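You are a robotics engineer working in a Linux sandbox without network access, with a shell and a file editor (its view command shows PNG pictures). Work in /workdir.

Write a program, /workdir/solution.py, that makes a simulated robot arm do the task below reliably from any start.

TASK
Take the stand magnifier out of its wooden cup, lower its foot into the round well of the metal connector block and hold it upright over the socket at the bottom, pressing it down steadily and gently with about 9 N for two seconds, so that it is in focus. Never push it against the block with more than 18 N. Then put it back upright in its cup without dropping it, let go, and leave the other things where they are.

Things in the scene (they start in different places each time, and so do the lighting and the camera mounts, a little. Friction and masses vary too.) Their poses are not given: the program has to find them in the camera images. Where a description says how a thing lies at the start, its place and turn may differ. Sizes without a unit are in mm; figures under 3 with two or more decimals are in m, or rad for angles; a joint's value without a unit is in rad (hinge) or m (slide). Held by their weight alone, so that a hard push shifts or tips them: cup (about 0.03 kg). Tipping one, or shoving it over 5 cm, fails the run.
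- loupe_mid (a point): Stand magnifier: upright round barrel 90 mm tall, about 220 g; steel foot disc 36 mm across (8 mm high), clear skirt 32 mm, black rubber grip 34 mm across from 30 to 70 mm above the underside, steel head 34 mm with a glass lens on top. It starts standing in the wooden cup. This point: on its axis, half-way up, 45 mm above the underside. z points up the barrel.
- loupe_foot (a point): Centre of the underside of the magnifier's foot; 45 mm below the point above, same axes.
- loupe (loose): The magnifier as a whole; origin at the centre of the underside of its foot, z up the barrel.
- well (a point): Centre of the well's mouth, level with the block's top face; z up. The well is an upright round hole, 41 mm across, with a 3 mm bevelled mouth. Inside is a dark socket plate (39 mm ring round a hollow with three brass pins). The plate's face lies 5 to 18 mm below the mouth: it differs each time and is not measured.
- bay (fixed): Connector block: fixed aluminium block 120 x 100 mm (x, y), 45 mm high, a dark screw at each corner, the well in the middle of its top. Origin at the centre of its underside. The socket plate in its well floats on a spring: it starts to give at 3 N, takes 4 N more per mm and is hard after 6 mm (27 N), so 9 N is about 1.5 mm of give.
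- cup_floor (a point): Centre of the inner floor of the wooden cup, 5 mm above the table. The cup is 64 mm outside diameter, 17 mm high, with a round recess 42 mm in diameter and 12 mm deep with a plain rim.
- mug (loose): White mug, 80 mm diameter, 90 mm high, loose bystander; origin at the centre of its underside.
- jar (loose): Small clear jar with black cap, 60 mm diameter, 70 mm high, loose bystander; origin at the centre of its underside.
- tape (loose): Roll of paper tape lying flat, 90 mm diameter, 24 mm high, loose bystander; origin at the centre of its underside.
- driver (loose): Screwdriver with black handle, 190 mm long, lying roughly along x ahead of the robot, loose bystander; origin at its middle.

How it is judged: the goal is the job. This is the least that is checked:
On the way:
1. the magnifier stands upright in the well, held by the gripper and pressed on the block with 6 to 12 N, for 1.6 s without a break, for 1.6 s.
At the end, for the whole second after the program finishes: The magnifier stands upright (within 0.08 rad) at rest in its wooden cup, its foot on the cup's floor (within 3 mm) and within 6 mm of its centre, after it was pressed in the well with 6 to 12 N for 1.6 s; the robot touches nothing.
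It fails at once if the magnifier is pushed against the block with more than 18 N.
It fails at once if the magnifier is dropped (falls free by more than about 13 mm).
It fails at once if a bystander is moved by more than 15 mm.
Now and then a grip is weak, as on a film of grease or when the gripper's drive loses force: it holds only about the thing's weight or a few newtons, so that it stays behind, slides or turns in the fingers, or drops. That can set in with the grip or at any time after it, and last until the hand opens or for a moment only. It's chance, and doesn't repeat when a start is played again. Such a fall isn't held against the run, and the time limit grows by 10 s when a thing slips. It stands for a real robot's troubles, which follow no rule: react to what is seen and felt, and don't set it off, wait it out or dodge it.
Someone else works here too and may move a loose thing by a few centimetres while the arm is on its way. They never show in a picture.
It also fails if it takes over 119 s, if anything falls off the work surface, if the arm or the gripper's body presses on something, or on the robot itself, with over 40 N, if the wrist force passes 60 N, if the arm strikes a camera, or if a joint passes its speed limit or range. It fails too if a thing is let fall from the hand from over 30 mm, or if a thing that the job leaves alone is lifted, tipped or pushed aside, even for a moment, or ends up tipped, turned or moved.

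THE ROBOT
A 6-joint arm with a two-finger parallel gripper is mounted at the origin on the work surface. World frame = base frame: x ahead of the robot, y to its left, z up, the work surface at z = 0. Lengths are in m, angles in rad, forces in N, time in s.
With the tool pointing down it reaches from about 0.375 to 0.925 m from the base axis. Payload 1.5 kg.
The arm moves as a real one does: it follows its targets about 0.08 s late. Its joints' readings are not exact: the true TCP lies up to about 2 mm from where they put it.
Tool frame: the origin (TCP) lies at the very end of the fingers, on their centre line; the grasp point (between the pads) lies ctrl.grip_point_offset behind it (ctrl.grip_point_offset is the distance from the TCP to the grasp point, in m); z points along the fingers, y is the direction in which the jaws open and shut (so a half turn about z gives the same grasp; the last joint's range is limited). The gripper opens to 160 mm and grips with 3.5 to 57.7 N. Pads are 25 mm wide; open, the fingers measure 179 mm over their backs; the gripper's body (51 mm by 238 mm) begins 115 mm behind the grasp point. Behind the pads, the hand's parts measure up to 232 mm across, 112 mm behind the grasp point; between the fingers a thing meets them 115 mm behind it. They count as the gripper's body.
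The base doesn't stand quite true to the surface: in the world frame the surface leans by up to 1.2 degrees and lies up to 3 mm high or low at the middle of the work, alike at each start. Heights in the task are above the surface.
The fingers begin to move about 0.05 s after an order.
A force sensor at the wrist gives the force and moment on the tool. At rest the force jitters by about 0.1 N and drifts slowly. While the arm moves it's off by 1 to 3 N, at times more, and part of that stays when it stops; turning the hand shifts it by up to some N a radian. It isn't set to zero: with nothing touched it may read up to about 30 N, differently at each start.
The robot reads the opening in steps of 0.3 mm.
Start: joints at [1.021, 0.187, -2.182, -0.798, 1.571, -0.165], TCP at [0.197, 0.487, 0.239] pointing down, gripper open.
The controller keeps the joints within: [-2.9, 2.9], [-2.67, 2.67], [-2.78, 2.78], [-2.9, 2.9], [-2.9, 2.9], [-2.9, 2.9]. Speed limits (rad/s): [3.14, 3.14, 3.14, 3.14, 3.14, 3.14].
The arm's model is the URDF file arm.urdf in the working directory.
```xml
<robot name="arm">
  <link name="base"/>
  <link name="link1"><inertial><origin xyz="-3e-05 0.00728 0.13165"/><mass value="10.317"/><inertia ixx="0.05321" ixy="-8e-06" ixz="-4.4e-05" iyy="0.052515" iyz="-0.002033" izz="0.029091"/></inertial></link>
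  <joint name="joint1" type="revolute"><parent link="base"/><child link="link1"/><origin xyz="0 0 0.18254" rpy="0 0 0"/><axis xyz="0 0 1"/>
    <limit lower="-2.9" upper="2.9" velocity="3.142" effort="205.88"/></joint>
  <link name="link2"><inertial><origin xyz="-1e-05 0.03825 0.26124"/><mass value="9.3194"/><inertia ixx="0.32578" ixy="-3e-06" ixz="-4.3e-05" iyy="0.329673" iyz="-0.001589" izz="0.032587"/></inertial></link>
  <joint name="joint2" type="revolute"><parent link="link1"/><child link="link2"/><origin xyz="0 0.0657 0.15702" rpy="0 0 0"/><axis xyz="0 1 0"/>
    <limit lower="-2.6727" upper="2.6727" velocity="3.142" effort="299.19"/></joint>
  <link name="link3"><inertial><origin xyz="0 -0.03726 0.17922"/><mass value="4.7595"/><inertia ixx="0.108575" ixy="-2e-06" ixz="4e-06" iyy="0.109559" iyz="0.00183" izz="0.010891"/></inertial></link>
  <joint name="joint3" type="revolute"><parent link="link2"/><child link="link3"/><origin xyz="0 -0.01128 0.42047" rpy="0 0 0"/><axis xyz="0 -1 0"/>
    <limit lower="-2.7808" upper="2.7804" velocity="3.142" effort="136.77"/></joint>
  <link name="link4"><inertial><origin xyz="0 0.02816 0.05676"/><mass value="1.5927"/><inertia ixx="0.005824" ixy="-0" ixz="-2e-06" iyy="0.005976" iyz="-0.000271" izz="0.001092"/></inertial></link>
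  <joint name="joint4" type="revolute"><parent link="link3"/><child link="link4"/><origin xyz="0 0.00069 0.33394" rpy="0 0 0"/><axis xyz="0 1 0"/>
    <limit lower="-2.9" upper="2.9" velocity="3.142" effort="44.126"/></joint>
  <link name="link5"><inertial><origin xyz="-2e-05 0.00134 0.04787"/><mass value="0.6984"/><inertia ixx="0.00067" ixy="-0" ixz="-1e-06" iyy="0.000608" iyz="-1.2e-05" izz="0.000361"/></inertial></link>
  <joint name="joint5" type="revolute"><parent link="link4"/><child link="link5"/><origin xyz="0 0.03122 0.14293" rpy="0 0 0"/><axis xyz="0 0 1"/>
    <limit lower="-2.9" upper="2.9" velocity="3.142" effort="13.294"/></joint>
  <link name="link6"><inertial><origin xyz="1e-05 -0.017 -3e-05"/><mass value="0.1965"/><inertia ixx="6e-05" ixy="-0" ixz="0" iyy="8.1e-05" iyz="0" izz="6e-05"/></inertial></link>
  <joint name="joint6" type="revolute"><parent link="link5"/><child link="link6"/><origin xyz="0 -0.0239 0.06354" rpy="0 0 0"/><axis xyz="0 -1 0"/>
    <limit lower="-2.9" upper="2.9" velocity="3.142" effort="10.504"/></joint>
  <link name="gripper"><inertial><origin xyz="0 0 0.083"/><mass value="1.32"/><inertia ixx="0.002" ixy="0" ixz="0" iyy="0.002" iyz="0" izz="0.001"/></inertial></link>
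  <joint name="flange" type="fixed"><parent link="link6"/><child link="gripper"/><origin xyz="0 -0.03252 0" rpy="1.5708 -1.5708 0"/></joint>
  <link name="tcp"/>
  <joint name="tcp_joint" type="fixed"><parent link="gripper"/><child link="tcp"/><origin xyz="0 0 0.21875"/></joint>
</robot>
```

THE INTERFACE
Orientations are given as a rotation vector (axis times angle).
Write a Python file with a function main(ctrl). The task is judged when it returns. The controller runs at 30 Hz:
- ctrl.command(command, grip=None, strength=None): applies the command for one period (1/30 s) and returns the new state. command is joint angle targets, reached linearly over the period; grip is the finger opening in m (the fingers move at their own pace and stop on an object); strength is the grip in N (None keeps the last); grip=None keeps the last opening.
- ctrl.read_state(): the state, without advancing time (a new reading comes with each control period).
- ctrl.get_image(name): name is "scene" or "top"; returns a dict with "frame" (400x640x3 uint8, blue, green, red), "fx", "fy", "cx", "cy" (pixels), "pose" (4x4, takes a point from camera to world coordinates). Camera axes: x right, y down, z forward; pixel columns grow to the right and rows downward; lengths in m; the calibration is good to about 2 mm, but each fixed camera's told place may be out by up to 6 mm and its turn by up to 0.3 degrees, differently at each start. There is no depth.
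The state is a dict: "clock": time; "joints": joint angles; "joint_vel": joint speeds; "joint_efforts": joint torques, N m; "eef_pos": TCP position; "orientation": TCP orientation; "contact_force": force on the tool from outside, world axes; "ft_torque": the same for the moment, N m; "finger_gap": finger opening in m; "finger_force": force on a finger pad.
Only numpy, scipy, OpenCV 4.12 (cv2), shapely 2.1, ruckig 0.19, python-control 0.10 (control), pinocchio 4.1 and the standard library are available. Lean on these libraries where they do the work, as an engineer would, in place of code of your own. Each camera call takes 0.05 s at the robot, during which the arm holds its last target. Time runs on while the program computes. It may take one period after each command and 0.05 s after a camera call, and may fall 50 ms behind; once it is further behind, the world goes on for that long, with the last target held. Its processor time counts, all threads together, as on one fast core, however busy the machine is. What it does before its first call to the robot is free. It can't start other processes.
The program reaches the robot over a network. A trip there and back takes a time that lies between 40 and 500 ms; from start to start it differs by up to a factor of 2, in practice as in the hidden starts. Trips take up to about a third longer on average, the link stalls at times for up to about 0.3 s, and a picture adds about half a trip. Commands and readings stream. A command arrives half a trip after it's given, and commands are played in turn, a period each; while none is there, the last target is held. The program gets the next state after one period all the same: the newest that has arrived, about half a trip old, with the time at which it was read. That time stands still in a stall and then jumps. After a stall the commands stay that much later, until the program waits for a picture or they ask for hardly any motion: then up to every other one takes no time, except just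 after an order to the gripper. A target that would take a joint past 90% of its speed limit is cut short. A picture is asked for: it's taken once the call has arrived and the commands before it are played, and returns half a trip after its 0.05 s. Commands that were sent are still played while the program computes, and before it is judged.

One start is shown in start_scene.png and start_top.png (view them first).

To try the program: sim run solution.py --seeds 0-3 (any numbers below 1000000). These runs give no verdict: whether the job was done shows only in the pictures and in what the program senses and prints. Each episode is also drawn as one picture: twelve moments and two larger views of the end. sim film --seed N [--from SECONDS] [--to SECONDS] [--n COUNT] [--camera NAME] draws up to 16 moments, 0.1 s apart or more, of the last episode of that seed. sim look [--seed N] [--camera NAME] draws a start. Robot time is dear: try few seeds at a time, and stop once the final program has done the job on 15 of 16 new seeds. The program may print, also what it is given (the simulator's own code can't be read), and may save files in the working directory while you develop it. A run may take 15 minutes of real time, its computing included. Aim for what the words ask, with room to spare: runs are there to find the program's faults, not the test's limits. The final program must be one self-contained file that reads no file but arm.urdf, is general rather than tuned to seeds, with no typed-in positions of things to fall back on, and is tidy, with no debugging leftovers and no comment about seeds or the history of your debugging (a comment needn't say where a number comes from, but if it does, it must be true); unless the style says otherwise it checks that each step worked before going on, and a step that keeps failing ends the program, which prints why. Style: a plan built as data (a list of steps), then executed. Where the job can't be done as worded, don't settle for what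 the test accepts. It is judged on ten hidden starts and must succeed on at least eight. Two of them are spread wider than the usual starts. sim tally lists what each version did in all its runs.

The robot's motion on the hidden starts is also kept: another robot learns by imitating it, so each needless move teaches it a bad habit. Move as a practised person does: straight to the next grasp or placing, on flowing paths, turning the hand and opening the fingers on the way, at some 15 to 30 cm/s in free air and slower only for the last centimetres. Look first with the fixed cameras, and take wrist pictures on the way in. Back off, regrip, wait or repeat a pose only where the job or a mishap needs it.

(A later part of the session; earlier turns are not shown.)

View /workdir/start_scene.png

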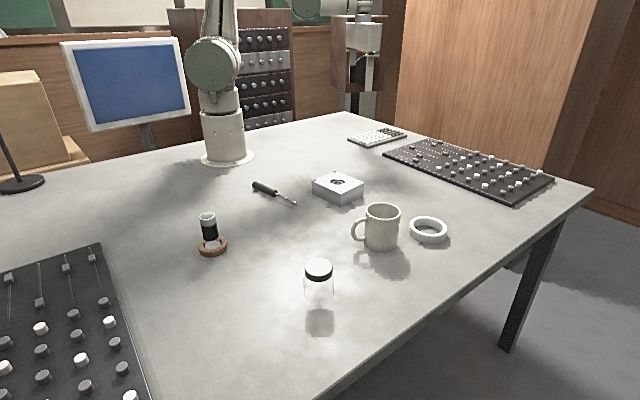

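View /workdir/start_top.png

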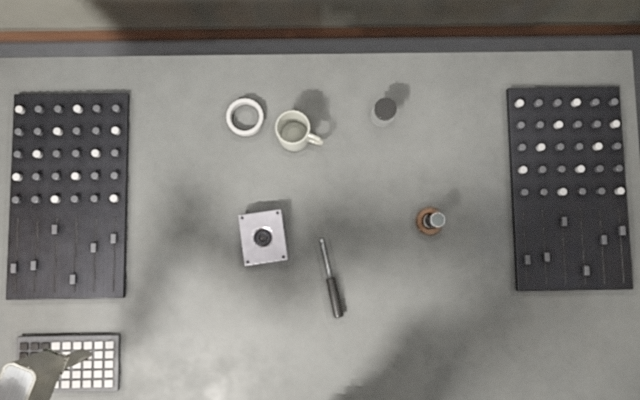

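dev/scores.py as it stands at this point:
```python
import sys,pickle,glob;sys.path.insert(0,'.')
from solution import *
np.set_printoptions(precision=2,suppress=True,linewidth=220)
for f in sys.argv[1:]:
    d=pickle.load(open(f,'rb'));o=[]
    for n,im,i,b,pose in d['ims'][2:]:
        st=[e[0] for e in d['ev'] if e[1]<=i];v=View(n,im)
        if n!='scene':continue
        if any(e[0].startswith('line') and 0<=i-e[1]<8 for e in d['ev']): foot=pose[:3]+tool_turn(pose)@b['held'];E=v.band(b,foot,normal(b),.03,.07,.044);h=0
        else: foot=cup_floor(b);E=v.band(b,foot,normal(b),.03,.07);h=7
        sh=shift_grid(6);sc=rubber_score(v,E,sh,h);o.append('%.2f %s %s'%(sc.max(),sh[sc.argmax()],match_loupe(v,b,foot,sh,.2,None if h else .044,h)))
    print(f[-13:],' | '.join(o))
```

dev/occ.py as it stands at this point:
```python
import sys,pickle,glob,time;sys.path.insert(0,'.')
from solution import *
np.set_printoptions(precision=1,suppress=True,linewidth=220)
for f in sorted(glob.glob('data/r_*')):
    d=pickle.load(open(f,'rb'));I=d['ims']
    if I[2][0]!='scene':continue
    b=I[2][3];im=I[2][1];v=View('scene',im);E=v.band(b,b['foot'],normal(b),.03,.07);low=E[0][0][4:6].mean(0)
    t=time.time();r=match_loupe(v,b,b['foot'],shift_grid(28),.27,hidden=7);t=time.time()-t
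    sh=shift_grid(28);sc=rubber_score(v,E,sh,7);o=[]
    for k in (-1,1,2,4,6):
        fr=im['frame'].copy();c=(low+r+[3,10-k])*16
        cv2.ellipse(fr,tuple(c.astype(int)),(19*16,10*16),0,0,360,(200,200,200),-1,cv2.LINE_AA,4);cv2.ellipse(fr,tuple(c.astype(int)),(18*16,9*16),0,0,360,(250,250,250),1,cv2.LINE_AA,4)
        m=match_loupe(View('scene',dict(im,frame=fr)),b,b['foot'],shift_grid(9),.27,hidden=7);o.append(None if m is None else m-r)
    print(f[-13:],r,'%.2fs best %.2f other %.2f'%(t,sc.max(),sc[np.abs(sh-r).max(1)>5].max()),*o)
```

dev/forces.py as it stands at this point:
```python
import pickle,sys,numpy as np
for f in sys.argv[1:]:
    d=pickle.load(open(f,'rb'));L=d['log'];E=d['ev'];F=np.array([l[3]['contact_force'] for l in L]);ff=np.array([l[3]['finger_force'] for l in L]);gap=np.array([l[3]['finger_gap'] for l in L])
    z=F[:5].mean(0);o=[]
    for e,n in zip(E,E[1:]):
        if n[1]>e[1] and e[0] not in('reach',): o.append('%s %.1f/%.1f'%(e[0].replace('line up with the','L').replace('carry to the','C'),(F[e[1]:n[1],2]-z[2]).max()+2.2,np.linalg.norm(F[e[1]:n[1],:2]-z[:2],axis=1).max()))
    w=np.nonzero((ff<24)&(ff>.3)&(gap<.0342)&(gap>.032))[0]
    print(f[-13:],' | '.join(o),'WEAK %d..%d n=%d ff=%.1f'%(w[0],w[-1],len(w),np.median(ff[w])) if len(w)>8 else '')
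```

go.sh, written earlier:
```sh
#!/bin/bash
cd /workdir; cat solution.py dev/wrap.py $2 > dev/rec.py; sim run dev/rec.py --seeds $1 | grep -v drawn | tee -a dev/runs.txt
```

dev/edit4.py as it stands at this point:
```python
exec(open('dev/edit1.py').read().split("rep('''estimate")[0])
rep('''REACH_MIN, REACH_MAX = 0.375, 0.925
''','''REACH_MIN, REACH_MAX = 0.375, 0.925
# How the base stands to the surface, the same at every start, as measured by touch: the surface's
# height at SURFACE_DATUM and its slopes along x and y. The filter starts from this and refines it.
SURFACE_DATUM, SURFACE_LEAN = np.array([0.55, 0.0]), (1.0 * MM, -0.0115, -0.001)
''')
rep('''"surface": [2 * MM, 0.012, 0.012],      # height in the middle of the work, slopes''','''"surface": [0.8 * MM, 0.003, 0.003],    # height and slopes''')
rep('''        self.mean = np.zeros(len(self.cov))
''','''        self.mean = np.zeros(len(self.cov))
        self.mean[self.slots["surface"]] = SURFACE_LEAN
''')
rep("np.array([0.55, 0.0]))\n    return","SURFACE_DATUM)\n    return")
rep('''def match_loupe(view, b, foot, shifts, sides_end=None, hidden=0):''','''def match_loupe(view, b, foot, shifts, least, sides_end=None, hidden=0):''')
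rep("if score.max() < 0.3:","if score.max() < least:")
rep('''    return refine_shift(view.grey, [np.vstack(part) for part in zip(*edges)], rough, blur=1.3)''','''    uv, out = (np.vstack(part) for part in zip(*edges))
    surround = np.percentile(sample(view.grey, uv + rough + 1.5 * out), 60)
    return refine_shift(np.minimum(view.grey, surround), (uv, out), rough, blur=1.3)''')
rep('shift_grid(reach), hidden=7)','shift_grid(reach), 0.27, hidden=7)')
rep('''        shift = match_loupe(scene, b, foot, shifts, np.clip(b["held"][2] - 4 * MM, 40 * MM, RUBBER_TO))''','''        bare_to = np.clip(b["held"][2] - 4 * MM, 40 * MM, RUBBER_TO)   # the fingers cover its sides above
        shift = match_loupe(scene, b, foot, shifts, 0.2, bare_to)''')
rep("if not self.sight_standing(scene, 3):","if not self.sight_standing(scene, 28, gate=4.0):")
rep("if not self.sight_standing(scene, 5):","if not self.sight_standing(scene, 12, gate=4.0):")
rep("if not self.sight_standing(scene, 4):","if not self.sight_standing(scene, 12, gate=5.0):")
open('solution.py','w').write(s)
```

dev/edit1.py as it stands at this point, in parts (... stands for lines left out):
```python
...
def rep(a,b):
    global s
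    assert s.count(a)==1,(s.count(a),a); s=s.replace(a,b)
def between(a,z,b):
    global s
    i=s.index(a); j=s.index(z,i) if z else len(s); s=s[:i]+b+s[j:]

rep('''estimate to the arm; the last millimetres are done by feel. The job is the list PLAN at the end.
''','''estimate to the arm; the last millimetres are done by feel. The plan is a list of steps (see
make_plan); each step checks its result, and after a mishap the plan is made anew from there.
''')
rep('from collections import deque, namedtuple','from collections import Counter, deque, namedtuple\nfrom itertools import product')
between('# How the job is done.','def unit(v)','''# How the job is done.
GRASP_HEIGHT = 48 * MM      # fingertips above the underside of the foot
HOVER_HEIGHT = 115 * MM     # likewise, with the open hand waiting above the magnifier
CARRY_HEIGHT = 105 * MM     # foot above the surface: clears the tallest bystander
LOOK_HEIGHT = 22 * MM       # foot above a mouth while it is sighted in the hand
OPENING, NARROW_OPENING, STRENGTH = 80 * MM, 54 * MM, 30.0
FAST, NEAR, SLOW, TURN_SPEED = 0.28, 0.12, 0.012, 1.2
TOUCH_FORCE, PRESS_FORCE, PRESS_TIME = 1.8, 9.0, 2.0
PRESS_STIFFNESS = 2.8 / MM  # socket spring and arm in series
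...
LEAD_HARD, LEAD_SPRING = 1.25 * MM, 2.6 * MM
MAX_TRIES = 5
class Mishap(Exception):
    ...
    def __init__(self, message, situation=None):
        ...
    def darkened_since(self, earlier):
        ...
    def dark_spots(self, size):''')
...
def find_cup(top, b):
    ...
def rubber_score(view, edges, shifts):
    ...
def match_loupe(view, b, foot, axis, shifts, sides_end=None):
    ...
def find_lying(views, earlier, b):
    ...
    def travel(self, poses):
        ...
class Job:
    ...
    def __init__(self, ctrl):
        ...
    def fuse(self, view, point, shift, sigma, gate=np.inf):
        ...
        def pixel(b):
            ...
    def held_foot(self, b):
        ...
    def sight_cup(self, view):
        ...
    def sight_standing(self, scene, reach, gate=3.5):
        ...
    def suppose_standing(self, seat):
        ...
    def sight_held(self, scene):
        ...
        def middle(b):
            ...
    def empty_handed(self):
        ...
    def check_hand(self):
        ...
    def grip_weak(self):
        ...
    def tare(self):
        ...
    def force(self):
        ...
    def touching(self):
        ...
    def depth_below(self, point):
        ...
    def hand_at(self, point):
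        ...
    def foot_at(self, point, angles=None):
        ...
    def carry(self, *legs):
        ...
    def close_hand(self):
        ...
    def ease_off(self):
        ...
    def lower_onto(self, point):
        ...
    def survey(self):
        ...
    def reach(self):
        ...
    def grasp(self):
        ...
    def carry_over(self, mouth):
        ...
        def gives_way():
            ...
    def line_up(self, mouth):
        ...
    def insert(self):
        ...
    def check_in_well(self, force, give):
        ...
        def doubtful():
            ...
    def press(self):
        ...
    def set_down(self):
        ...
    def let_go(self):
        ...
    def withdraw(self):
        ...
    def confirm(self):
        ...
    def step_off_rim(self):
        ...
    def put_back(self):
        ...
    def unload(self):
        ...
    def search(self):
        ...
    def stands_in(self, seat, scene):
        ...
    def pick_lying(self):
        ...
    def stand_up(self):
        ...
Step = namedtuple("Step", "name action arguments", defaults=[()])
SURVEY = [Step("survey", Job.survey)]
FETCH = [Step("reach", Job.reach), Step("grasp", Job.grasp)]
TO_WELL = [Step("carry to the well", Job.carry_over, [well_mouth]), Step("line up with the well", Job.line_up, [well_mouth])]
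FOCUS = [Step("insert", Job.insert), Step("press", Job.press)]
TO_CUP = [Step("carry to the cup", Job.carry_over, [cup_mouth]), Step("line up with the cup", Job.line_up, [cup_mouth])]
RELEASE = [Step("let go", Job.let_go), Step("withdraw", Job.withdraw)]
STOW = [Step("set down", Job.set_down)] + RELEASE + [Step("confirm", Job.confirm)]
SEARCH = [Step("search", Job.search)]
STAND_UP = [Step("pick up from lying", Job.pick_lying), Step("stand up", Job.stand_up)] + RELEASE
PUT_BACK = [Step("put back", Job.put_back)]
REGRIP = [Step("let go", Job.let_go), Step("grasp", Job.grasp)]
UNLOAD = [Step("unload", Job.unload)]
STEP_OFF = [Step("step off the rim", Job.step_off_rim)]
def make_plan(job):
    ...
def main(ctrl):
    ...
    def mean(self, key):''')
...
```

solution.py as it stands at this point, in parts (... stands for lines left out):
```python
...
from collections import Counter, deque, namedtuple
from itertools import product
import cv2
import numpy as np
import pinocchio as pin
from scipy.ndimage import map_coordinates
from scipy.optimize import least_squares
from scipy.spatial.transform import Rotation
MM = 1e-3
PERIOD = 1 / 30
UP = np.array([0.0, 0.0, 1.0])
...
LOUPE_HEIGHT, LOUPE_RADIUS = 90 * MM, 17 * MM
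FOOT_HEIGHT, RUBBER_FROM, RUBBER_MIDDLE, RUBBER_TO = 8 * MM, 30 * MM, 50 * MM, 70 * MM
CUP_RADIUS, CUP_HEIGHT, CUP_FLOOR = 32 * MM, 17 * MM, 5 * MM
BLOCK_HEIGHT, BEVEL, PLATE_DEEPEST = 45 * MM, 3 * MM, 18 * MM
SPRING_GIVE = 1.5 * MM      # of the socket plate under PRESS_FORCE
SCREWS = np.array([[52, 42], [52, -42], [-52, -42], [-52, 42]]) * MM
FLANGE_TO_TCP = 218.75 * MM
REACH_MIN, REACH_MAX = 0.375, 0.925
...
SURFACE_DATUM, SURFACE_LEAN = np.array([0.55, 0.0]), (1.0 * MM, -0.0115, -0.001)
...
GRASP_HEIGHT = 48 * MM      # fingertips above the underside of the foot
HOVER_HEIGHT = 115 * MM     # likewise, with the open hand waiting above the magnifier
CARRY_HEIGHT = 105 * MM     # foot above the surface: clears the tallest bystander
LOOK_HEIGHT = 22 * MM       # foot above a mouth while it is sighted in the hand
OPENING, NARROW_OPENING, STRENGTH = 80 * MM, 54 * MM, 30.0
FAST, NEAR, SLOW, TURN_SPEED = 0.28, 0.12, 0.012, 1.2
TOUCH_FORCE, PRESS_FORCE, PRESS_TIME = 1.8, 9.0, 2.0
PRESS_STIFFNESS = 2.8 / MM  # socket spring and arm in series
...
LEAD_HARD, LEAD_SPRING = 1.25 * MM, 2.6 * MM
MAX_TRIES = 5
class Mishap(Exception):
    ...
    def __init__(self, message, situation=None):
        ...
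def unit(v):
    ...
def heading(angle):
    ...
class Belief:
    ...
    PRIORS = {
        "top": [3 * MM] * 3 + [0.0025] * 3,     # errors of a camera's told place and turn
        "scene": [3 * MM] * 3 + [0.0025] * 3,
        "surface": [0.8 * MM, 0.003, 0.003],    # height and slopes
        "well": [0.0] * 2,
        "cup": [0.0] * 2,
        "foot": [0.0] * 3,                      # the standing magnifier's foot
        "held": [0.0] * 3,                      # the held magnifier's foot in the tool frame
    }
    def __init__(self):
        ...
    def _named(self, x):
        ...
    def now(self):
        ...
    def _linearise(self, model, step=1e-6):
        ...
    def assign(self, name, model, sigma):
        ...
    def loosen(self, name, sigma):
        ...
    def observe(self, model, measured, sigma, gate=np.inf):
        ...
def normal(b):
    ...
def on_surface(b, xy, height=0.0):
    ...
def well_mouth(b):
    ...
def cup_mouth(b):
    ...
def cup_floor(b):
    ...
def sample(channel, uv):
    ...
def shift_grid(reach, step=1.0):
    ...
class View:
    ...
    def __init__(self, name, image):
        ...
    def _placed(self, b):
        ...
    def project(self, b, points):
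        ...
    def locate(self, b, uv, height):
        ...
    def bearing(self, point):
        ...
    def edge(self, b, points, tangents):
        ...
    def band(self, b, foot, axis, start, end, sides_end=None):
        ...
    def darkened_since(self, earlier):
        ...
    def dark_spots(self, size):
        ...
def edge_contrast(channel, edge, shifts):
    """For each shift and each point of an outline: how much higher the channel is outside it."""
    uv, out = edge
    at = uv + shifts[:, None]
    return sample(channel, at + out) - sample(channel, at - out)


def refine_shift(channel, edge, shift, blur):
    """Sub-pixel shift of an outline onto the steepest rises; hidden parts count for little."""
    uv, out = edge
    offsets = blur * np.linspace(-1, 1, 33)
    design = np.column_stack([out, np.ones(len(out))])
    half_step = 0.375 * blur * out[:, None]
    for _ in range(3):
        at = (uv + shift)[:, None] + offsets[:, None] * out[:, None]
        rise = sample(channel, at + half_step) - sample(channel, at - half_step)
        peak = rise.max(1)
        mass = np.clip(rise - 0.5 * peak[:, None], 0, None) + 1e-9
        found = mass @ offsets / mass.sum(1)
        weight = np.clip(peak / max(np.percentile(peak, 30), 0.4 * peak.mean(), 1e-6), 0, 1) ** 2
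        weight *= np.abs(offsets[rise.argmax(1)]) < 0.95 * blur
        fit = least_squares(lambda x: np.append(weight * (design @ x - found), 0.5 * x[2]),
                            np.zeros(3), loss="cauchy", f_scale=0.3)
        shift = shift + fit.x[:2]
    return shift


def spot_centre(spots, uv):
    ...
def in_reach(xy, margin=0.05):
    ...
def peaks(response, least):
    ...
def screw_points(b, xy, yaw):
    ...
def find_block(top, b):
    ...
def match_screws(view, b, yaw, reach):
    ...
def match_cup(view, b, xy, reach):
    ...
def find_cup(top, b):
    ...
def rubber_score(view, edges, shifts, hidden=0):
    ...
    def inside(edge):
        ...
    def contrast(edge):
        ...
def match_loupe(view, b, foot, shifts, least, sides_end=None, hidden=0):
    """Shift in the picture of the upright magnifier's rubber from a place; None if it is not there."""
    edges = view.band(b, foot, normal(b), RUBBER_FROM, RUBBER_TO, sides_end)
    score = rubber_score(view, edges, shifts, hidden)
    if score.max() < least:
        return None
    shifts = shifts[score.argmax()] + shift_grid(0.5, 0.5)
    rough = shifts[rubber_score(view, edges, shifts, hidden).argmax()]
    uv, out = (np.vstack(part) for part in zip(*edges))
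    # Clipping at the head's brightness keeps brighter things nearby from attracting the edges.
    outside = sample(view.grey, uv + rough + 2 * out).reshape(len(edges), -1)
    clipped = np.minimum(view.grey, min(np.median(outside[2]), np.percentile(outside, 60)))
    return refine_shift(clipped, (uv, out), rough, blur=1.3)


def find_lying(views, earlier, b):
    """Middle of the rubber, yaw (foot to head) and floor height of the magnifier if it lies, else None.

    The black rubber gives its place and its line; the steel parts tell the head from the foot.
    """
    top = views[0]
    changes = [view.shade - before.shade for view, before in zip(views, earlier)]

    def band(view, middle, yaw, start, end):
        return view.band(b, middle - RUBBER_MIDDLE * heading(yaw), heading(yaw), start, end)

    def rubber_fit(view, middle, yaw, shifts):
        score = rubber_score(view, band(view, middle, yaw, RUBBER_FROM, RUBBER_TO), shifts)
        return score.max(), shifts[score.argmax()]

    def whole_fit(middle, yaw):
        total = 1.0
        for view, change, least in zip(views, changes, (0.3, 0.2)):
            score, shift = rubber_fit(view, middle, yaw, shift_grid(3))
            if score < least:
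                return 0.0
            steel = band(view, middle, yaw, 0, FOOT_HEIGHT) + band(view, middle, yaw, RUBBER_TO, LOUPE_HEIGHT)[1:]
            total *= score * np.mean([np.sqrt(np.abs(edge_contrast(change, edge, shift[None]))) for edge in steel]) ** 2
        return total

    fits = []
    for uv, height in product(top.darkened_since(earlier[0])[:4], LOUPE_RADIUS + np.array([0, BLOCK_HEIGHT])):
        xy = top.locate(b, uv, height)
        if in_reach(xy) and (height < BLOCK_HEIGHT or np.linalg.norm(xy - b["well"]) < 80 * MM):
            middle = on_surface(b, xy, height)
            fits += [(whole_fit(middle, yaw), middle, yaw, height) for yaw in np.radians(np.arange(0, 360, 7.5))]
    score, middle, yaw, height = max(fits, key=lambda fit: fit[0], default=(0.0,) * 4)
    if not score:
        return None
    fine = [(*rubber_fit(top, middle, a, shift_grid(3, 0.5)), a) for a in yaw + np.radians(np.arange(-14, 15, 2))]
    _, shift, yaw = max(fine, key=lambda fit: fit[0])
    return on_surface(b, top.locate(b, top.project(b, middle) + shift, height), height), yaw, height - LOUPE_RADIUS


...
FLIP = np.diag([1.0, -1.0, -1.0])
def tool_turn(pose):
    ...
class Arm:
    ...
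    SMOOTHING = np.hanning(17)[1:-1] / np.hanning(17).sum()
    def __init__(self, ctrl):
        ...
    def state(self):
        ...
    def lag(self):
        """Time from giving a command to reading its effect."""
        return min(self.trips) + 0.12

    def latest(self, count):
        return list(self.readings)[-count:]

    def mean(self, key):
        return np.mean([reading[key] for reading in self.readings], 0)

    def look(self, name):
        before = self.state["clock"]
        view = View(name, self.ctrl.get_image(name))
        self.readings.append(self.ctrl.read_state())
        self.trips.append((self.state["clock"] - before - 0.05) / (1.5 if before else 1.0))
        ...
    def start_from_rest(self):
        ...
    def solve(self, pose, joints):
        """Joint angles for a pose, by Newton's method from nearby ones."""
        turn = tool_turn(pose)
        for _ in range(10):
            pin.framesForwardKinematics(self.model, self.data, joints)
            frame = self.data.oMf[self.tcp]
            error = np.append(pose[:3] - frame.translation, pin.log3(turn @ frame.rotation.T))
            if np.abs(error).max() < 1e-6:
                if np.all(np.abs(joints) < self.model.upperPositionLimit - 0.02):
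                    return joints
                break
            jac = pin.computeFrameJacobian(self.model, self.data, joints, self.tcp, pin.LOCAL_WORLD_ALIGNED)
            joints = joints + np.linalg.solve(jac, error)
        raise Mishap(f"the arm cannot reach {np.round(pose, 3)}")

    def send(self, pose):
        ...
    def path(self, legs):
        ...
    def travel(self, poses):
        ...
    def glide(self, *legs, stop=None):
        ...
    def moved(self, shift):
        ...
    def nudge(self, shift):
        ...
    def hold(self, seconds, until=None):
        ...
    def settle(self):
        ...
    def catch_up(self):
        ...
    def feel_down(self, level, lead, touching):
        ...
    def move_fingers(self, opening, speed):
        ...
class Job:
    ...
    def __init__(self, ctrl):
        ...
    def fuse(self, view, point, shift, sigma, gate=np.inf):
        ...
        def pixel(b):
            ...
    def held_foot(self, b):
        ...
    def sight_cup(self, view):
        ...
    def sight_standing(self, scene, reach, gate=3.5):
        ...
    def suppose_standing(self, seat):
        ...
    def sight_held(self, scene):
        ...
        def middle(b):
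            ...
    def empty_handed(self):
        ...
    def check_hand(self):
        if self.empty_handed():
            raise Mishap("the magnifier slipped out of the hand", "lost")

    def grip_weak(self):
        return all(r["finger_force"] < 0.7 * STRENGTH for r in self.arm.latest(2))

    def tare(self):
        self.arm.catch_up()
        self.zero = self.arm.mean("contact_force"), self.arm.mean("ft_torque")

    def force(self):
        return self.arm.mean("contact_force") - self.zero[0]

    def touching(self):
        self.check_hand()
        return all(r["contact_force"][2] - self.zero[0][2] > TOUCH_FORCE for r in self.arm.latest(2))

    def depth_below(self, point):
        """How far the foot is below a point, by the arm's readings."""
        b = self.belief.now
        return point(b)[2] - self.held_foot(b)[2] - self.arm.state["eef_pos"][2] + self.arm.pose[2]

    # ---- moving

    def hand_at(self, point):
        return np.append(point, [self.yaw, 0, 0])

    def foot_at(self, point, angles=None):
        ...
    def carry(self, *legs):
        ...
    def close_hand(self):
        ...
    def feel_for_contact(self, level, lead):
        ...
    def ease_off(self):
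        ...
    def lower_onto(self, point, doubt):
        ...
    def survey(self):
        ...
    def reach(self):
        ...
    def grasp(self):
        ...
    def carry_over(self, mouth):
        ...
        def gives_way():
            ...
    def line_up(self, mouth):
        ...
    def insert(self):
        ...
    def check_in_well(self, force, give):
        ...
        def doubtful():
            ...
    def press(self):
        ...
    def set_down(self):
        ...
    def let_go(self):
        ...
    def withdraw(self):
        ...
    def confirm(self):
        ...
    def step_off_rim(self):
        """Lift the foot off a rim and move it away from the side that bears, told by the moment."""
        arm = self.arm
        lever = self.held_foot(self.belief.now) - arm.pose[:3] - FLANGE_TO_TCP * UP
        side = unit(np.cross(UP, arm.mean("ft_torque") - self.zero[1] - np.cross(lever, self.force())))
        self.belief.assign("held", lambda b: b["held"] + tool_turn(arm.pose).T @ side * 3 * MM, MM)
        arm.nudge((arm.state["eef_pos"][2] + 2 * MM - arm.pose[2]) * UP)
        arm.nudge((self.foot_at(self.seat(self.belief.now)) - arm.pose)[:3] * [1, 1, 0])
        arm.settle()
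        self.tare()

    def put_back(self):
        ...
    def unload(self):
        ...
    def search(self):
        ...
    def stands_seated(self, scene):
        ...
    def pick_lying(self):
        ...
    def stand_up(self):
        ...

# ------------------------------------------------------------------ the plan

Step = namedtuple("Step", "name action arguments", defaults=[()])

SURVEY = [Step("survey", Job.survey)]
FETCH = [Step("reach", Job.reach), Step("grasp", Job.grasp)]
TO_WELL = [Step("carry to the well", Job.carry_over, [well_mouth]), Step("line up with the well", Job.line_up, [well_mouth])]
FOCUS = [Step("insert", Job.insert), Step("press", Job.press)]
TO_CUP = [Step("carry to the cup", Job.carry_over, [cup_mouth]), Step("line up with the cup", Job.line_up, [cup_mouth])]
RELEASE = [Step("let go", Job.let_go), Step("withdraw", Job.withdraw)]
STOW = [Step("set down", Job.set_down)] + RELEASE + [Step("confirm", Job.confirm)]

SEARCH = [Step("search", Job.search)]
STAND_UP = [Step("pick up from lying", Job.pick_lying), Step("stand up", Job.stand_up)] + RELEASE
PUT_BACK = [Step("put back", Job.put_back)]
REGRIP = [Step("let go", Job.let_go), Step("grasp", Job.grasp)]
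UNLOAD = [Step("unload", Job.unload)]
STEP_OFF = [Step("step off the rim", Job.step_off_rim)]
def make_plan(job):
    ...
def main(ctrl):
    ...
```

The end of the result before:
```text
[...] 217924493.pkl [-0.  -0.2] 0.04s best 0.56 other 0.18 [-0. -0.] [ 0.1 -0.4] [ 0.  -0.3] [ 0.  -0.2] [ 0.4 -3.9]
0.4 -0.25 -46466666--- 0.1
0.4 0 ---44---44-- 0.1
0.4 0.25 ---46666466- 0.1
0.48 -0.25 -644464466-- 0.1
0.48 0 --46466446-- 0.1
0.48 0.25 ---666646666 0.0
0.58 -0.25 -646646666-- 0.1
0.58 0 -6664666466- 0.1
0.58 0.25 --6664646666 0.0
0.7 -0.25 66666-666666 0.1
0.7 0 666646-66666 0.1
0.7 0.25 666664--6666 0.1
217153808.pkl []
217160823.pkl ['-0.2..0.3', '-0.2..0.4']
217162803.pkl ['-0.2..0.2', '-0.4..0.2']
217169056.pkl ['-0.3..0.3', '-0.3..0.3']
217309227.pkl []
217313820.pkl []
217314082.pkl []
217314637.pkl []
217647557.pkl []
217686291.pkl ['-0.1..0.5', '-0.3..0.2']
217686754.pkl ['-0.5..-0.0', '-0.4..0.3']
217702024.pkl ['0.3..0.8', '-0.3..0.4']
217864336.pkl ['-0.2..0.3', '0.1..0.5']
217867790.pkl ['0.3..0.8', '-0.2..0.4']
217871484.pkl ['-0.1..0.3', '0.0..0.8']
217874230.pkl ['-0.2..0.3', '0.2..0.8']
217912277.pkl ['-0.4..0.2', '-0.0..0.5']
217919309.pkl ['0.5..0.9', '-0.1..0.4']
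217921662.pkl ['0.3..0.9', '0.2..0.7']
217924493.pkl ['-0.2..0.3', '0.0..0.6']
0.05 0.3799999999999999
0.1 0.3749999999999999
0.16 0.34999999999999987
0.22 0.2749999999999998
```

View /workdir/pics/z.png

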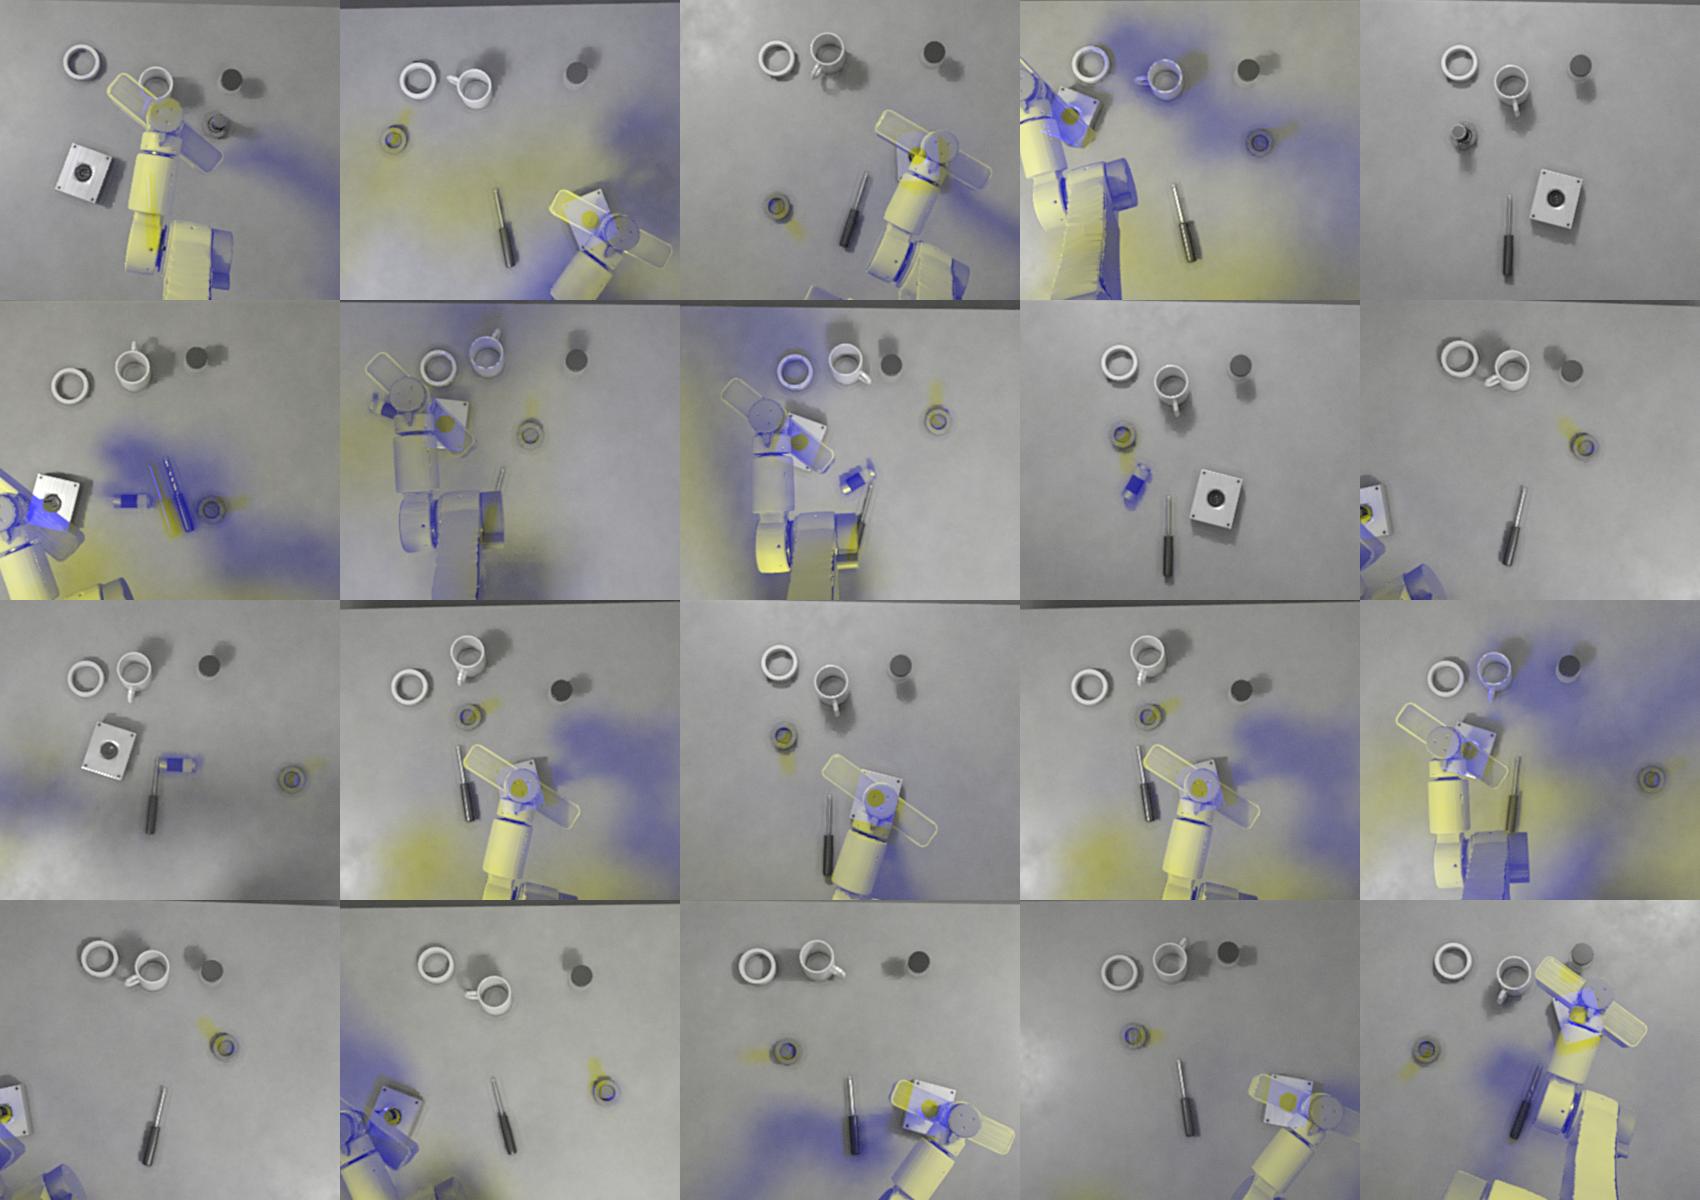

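```bash
cd /workdir; cat > dev/edit6.py <<'E'
exec(open('dev/edit1.py').read().split("rep('''estimate")[0])
between("    # Clipping at the head's","def find_lying",'''    # Clipping the lower edge at the head's brightness keeps a bright thing in front from attracting it.
    ceiling = np.full((len(uv), 1), np.inf)
    ceiling[:len(edges[0][0])] = np.median(sample(view.grey, edges[2][0] + rough + 2 * edges[2][1]))
    return refine_shift(view.grey, (uv, out), rough, 1.3, ceiling)


''')
rep("def refine_shift(channel, edge, shift, blur):","def refine_shift(channel, edge, shift, blur, ceiling=np.inf):")
rep("        rise = sample(channel, at + half_step) - sample(channel, at - half_step)\n","        outer, inner = (np.minimum(sample(channel, at + side), ceiling) for side in (half_step, -half_step))\n        rise = outer - inner\n")
rep("upperPositionLimit - 0.02","upperPositionLimit - 0.01")
between("    def tare(self)","    def depth_below",'''    def tare(self):
        self.arm.catch_up()
        self.zero = self.arm.wrench()

    def force(self):
        return (self.arm.wrench() - self.zero)[:3]

    def touching(self):
        """True if the foot bears on something. While it does not, the zero follows the sensor's drift."""
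        self.check_hand()
        change = self.arm.wrench(2) - self.zero
        if np.linalg.norm(change[:3]) < 0.6 * TOUCH_FORCE:
            self.zero += 0.03 * change
        return change[2] > TOUCH_FORCE

''')
rep('''    def mean(self, key):
        return np.mean([reading[key] for reading in self.readings], 0)
''','''    def wrench(self, count=8):
        """Force and moment at the wrist, averaged over the latest readings."""
        return np.mean([np.append(r["contact_force"], r["ft_torque"]) for r in self.latest(count)], 0)
''')
rep('''arm.mean("ft_torque") - self.zero[1] - np.cross''','''(arm.wrench() - self.zero)[3:] - np.cross''')
open('solution.py','w').write(s)
E
python dev/edit6.py; python dev/scores.py data/r_217864336.pkl; python dev/replay.py | head -9; python dev/occ.py | head -9
cat > dev/f_mix.py <<'E'

def _shift(names,d):
    def f(job):
        for n in names: job.belief.mean[job.belief.slots[n]][:2]+=np.array(d)*MM
        print('FAULT shift',names,d)
    return f
def _once(f):
    done=[]
    def g(job):
        if not done: done.append(1); f(job)
    return g
import random as _r
_a=_r.SystemRandom().uniform(0,6.28);_u=np.array([np.cos(_a),np.sin(_a)])
SURVEY.append(Step('f1',_shift(['foot','cup'],(35*_u).round())))
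TO_CUP.insert(0,Step('f2',_once(_shift(['cup'],(30*_u[::-1]).round()))))
def _bias(job):
    _shift(['well'],(6.5*_u).round(1))(job); job.arm.nudge(np.r_[6.5*_u*MM,0]); job.arm.settle(); job.tare()
TO_WELL.append(Step('f3',_once(_bias)))
_oc=_Rec.command
def _cmd(s,q,grip=None,strength=None):
    e=[e for e in s.ev if e[0]=='carry to the well']; c=[e for e in s.ev if e[0]=='carry to the cup']
    weak=len(e)==1 and len(s.log)-e[0][1]>5 and s.ev[-1][0] in('carry to the well','put back')
    if len(c)==1 and 0<len(s.log)-c[0][1]<15 : grip=0.037
    r=_oc(s,q,grip,4.0 if weak else strength)
    return dict(r,finger_force=4.0) if weak else r
_Rec.command=_cmd
E
dev/go.sh 15-18 dev/f_mix.py; python dev/forces.py $(grep -o 'data/r_.*pkl' dev/runs.txt | tail -4)
```

```text
217864336.pkl 0.62 [0. 0.] [-0.11  0.05] | 0.46 [ 0. -1.] [-0.3  -0.98] | 0.58 [0. 0.] [ 0.18 -0.35] | 0.56 [0. 1.] [0.41 0.01] | 0.57 [0. 1.] [0.41 0.12] | 0.56 [0. 1.] [0.4  0.13]
7 [-0.3  0.2] [1.3 1.  0.8] [445.6 -53.5] [  1.2 -11.4  -0.5] [-0.   0.  46.2]
8 [ 1.7 -1.3] [1.6 1.8 1.4] [399.2 368.4] [  0.9 -10.9  -2.9] [-0.5  0.1 46.8]
9 [0.  1.3] [1.2 1.  0.8] [471.3 -30.1] [ 1.3 -9.2  0.5] [-1.2 -0.2 47.8]
10 [-1.8  0.8] [1.3 1.3 1. ] [533.4 129.4] [  1.1 -11.8  -2.1] [ 1.  -0.4 45.7]
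11 [ 0.7 -0.9] [1.4 1.5 1.1] [403.5 294.3] [  1.  -11.2  -2.5] [ 1.1  0.4 44.9]
12 [0.8 0.1] [1.4 0.9 0.9] [ 420.1 -203.5] [  0.9 -10.5   1.1] [-0.3 -0.1 45.1]
13 [-0.3  0. ] [1.5 0.9 1. ] [ 428.6 -237.5] [  1.1 -10.6   0.6] [-0.7 -0.2 46.6]
14 [-0.7  0.7] [1.3 1.  1. ] [ 624.9 -129.9] [  1.  -11.5  -0.4] [ 1.2 -0.  48.6]
mean [-0.0, 0.12] rms [1.0, 0.81] max 2.13
217153808.pkl [ 0.1 -0.2] 0.04s best 0.84 other 0.29 [-0. -0.] [-0.  -0.4] [ 0.  -0.1] [ 0. -0.] [ 0.  -0.1]
217160823.pkl [ 0.1 -0.3] 0.04s best 1.16 other 0.35 [ 0.  -0.1] [-0.   0.1] [-0.   0.2] [-0.   0.2] [ 0.6 -4.9]
217162803.pkl [-0.2 -0. ] 0.04s best 1.02 other 0.29 [ 0. -0.] [0.  0.5] [0.  0.5] [0.  0.5] [0.1 0.6]
217169056.pkl [ 0.  -0.2] 0.04s best 0.71 other 0.25 [-0. -0.] [-0.  -0.1] [-0. -0.] [0. 0.] [0. 0.]
217313820.pkl [0.1 0.1] 0.04s best 1.00 other 0.31 [-0.  -0.2] [0.1 0.3] [0.1 0.4] [0.1 0.4] [0.1 0.4]
217314082.pkl [ 0.  -0.4] 0.04s best 0.82 other 0.30 [ 0. -0.] [-0.  -0.1] [0.  0.1] [0.  0.2] [0.  0.2]
217314637.pkl [-0.1 -0.4] 0.04s best 0.81 other 0.32 [0. 0.] [0.1 0.3] [0.1 0.4] [0.1 0.4] [0.1 0.4]
217647557.pkl [ 0.  -1.8] 0.04s best 0.63 other 0.20 [-0.  -0.1] [0.  0.1] [0.  0.2] [-0.   0.2] [-0.   0.2]
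217686291.pkl [ 0.1 -0.2] 0.04s best 0.73 other 0.24 [-0. -0.] [-0.  -0.3] [-0. -0.] [-0.   0.1] [0.  0.1]
seed 15: ran (53.2 s, 0.28 s of it while the program computed)
  peaks (forces smoothed over 0.04 s; joint_speed as a share of its limit): {'wrist_N': 10.37, 'joint_speed': 0.24}
  printed:
    FAULT shift ['foot', 'cup'] [-2. 35.]
    the magnifier has been moved by 36 mm
    carry to the well: the grip has gone weak
    FAULT shift ['well'] [-0.3  6.5]
    press: the foot bears on the well's rim
    press: the foot bears on the well's rim
    pressed with 9.8 N, 7.3 mm down the well
    FAULT shift ['cup'] [30. -2.]
    carry to the cup: the magnifier slipped out of the hand
    the cup has moved by 29 mm
    set down: the foot bears on the cup's rim
    done: the magnifier was pressed in the well and stands in its cup again
    data/r_218256734.pkl
seed 16: ran (59.1 s, 0.3 s of it while the program computed)
  peaks (forces smoothed over 0.04 s; joint_speed as a share of its limit): {'wrist_N': 10.08, 'joint_speed': 0.28}
  printed:
    FAULT shift ['foot', 'cup'] [-8. 34.]
    the magnifier has been moved by 35 mm
    carry to the well: the grip has gone weak
    FAULT shift ['well'] [-1.5  6.3]
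    press: the foot bears on the well's rim
    press: the magnifier slides in the fingers
    the magnifier has slid by 10 mm
    pressed with 8.8 N, 10.9 mm down the well
    FAULT shift ['cup'] [29. -7.]
    carry to the cup: the magnifier slipped out of the hand
    the cup has moved by 29 mm
    set down: the foot bears on the cup's rim
    done: the magnifier was pressed in the well and stands in its cup again
    data/r_218260849.pkl
seed 17: ran (45.17 s, 0.23 s of it while the program computed)
  peaks (forces smoothed over 0.04 s; joint_speed as a share of its limit): {'wrist_N': 16.07, 'joint_speed': 0.23}
  printed:
    FAULT shift ['foot', 'cup'] [-14. -32.]
    the magnifier has been moved by 35 mm
    carry to the well: the grip has gone weak
    FAULT shift ['well'] [-2.6 -5.9]
    press: the foot bears on the well's rim
    press: the foot bears on the well's rim
    press: the foot bears on the well's rim
    press: the foot bears on the well's rim
    press: the foot bears on the well's rim
    giving up: 'press' does not work
    data/r_218249787.pkl
seed 18: ran (65.58 s, 0.3 s of it while the program computed)
  peaks (forces smoothed over 0.04 s; joint_speed as a share of its limit): {'wrist_N': 10.28, 'joint_speed': 0.19}
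  printed:
    FAULT shift ['foot', 'cup'] [-31.  17.]
    the magnifier has been moved by 39 mm
    carry to the well: the grip has gone weak
    the magnifier has slid by -4 mm
    FAULT shift ['well'] [-5.7  3.1]
    press: the foot bears on the well's rim
    press: the foot bears on the well's rim
    press: the foot bears on the well's rim
    press: the foot bears on the well's rim
    pressed with 8.2 N, 7.7 mm down the well
    FAULT shift ['cup'] [ 14. -26.]
    carry to the cup: the magnifier slipped out of the hand
    the cup has moved by 32 mm
    set down: the foot bears on the cup's rim
    done: the magnifier was pressed in the well and stands in its cup again
    data/r_218263428.pkl
4 run
218256734.pkl grasp 4.0/1.8 | C well 3.0/1.3 | put back 6.6/1.5 | let go 9.7/1.7 | grasp 7.0/2.4 | C well 2.6/3.8 | L well 1.0/1.2 | f3 0.2/2.4 | insert 9.0/2.4 | step off the rim 9.0/2.5 | insert 9.0/2.4 | step off the rim 9.0/2.4 | insert 9.9/3.3 | press 9.9/3.3 | C cup 9.8/3.2 | search 2.8/2.3 | grasp 4.1/2.6 | C cup 3.8/3.1 | L cup 0.8/2.1 | set down 12.8/2.0 | step off the rim 12.6/2.3 | set down 7.7/1.2 | let go 9.3/1.4 | withdraw 4.8/1.7 WEAK 196..1334 n=116 ff=4.0
218260849.pkl grasp 3.4/2.5 | C well 2.7/2.1 | put back 6.2/2.5 | let go 8.9/2.7 | grasp 5.3/2.7 | C well 2.4/4.2 | L well 1.2/2.1 | f3 0.6/3.1 | insert 7.9/2.4 | step off the rim 8.0/2.5 | insert 6.5/2.4 | press 8.8/3.0 | let go 0.4/2.6 | grasp 2.9/3.4 | unload 3.3/3.0 | insert 2.7/6.4 | press 8.6/8.5 | C cup 8.6/8.6 | search 3.0/6.9 | grasp 4.0/2.2 | C cup 2.8/3.2 | L cup 1.0/2.8 | set down 12.0/3.4 | step off the rim 11.8/3.3 | set down 7.7/2.8 | let go 9.5/3.0 | withdraw 5.6/2.1 WEAK 139..1256 n=117 ff=4.0
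218249787.pkl grasp 5.6/2.5 | C well 3.2/1.9 | put back 6.1/1.5 | let go 9.5/1.2 | grasp 6.4/1.6 | C well 2.8/12.3 | L well 1.0/1.6 | f3 0.1/1.7 | insert 8.3/1.7 | step off the rim 8.2/1.9 | insert 8.1/1.1 | step off the rim 8.1/1.8 | insert 6.4/5.4 | press 9.7/5.4 | step off the rim 9.6/15.5 | insert 2.6/15.4 | press 5.7/12.9 | step off the rim 5.5/15.6 | insert 6.1/12.5 | press 10.3/10.8 WEAK 197..360 n=112 ff=4.0
218263428.pkl grasp 3.7/1.9 | C well 2.6/1.6 | put back 6.2/2.0 | let go 8.7/0.8 | grasp 8.6/1.6 | C well 2.6/3.1 | L well 1.8/3.1 | f3 5.1/3.1 | insert 10.2/2.2 | press 11.9/1.4 | step off the rim 11.9/2.2 | insert 7.8/1.4 | step off the rim 7.9/2.1 | insert 7.8/1.3 | step off the rim 7.9/2.1 | insert 7.3/1.4 | press 9.6/1.5 | step off the rim 9.5/2.3 | insert 8.7/2.3 | press 8.7/0.5 | C cup 8.6/2.8 | search 2.4/2.3 | grasp 3.9/1.6 | C cup 2.6/6.0 | L cup 1.2/1.9 | set down 12.4/1.7 | step off the rim 12.4/2.7 | set down 4.5/1.4 | let go 8.7/0.8 | withdraw 8.6/1.8 WEAK 150..1231 n=83 ff=4.0
```

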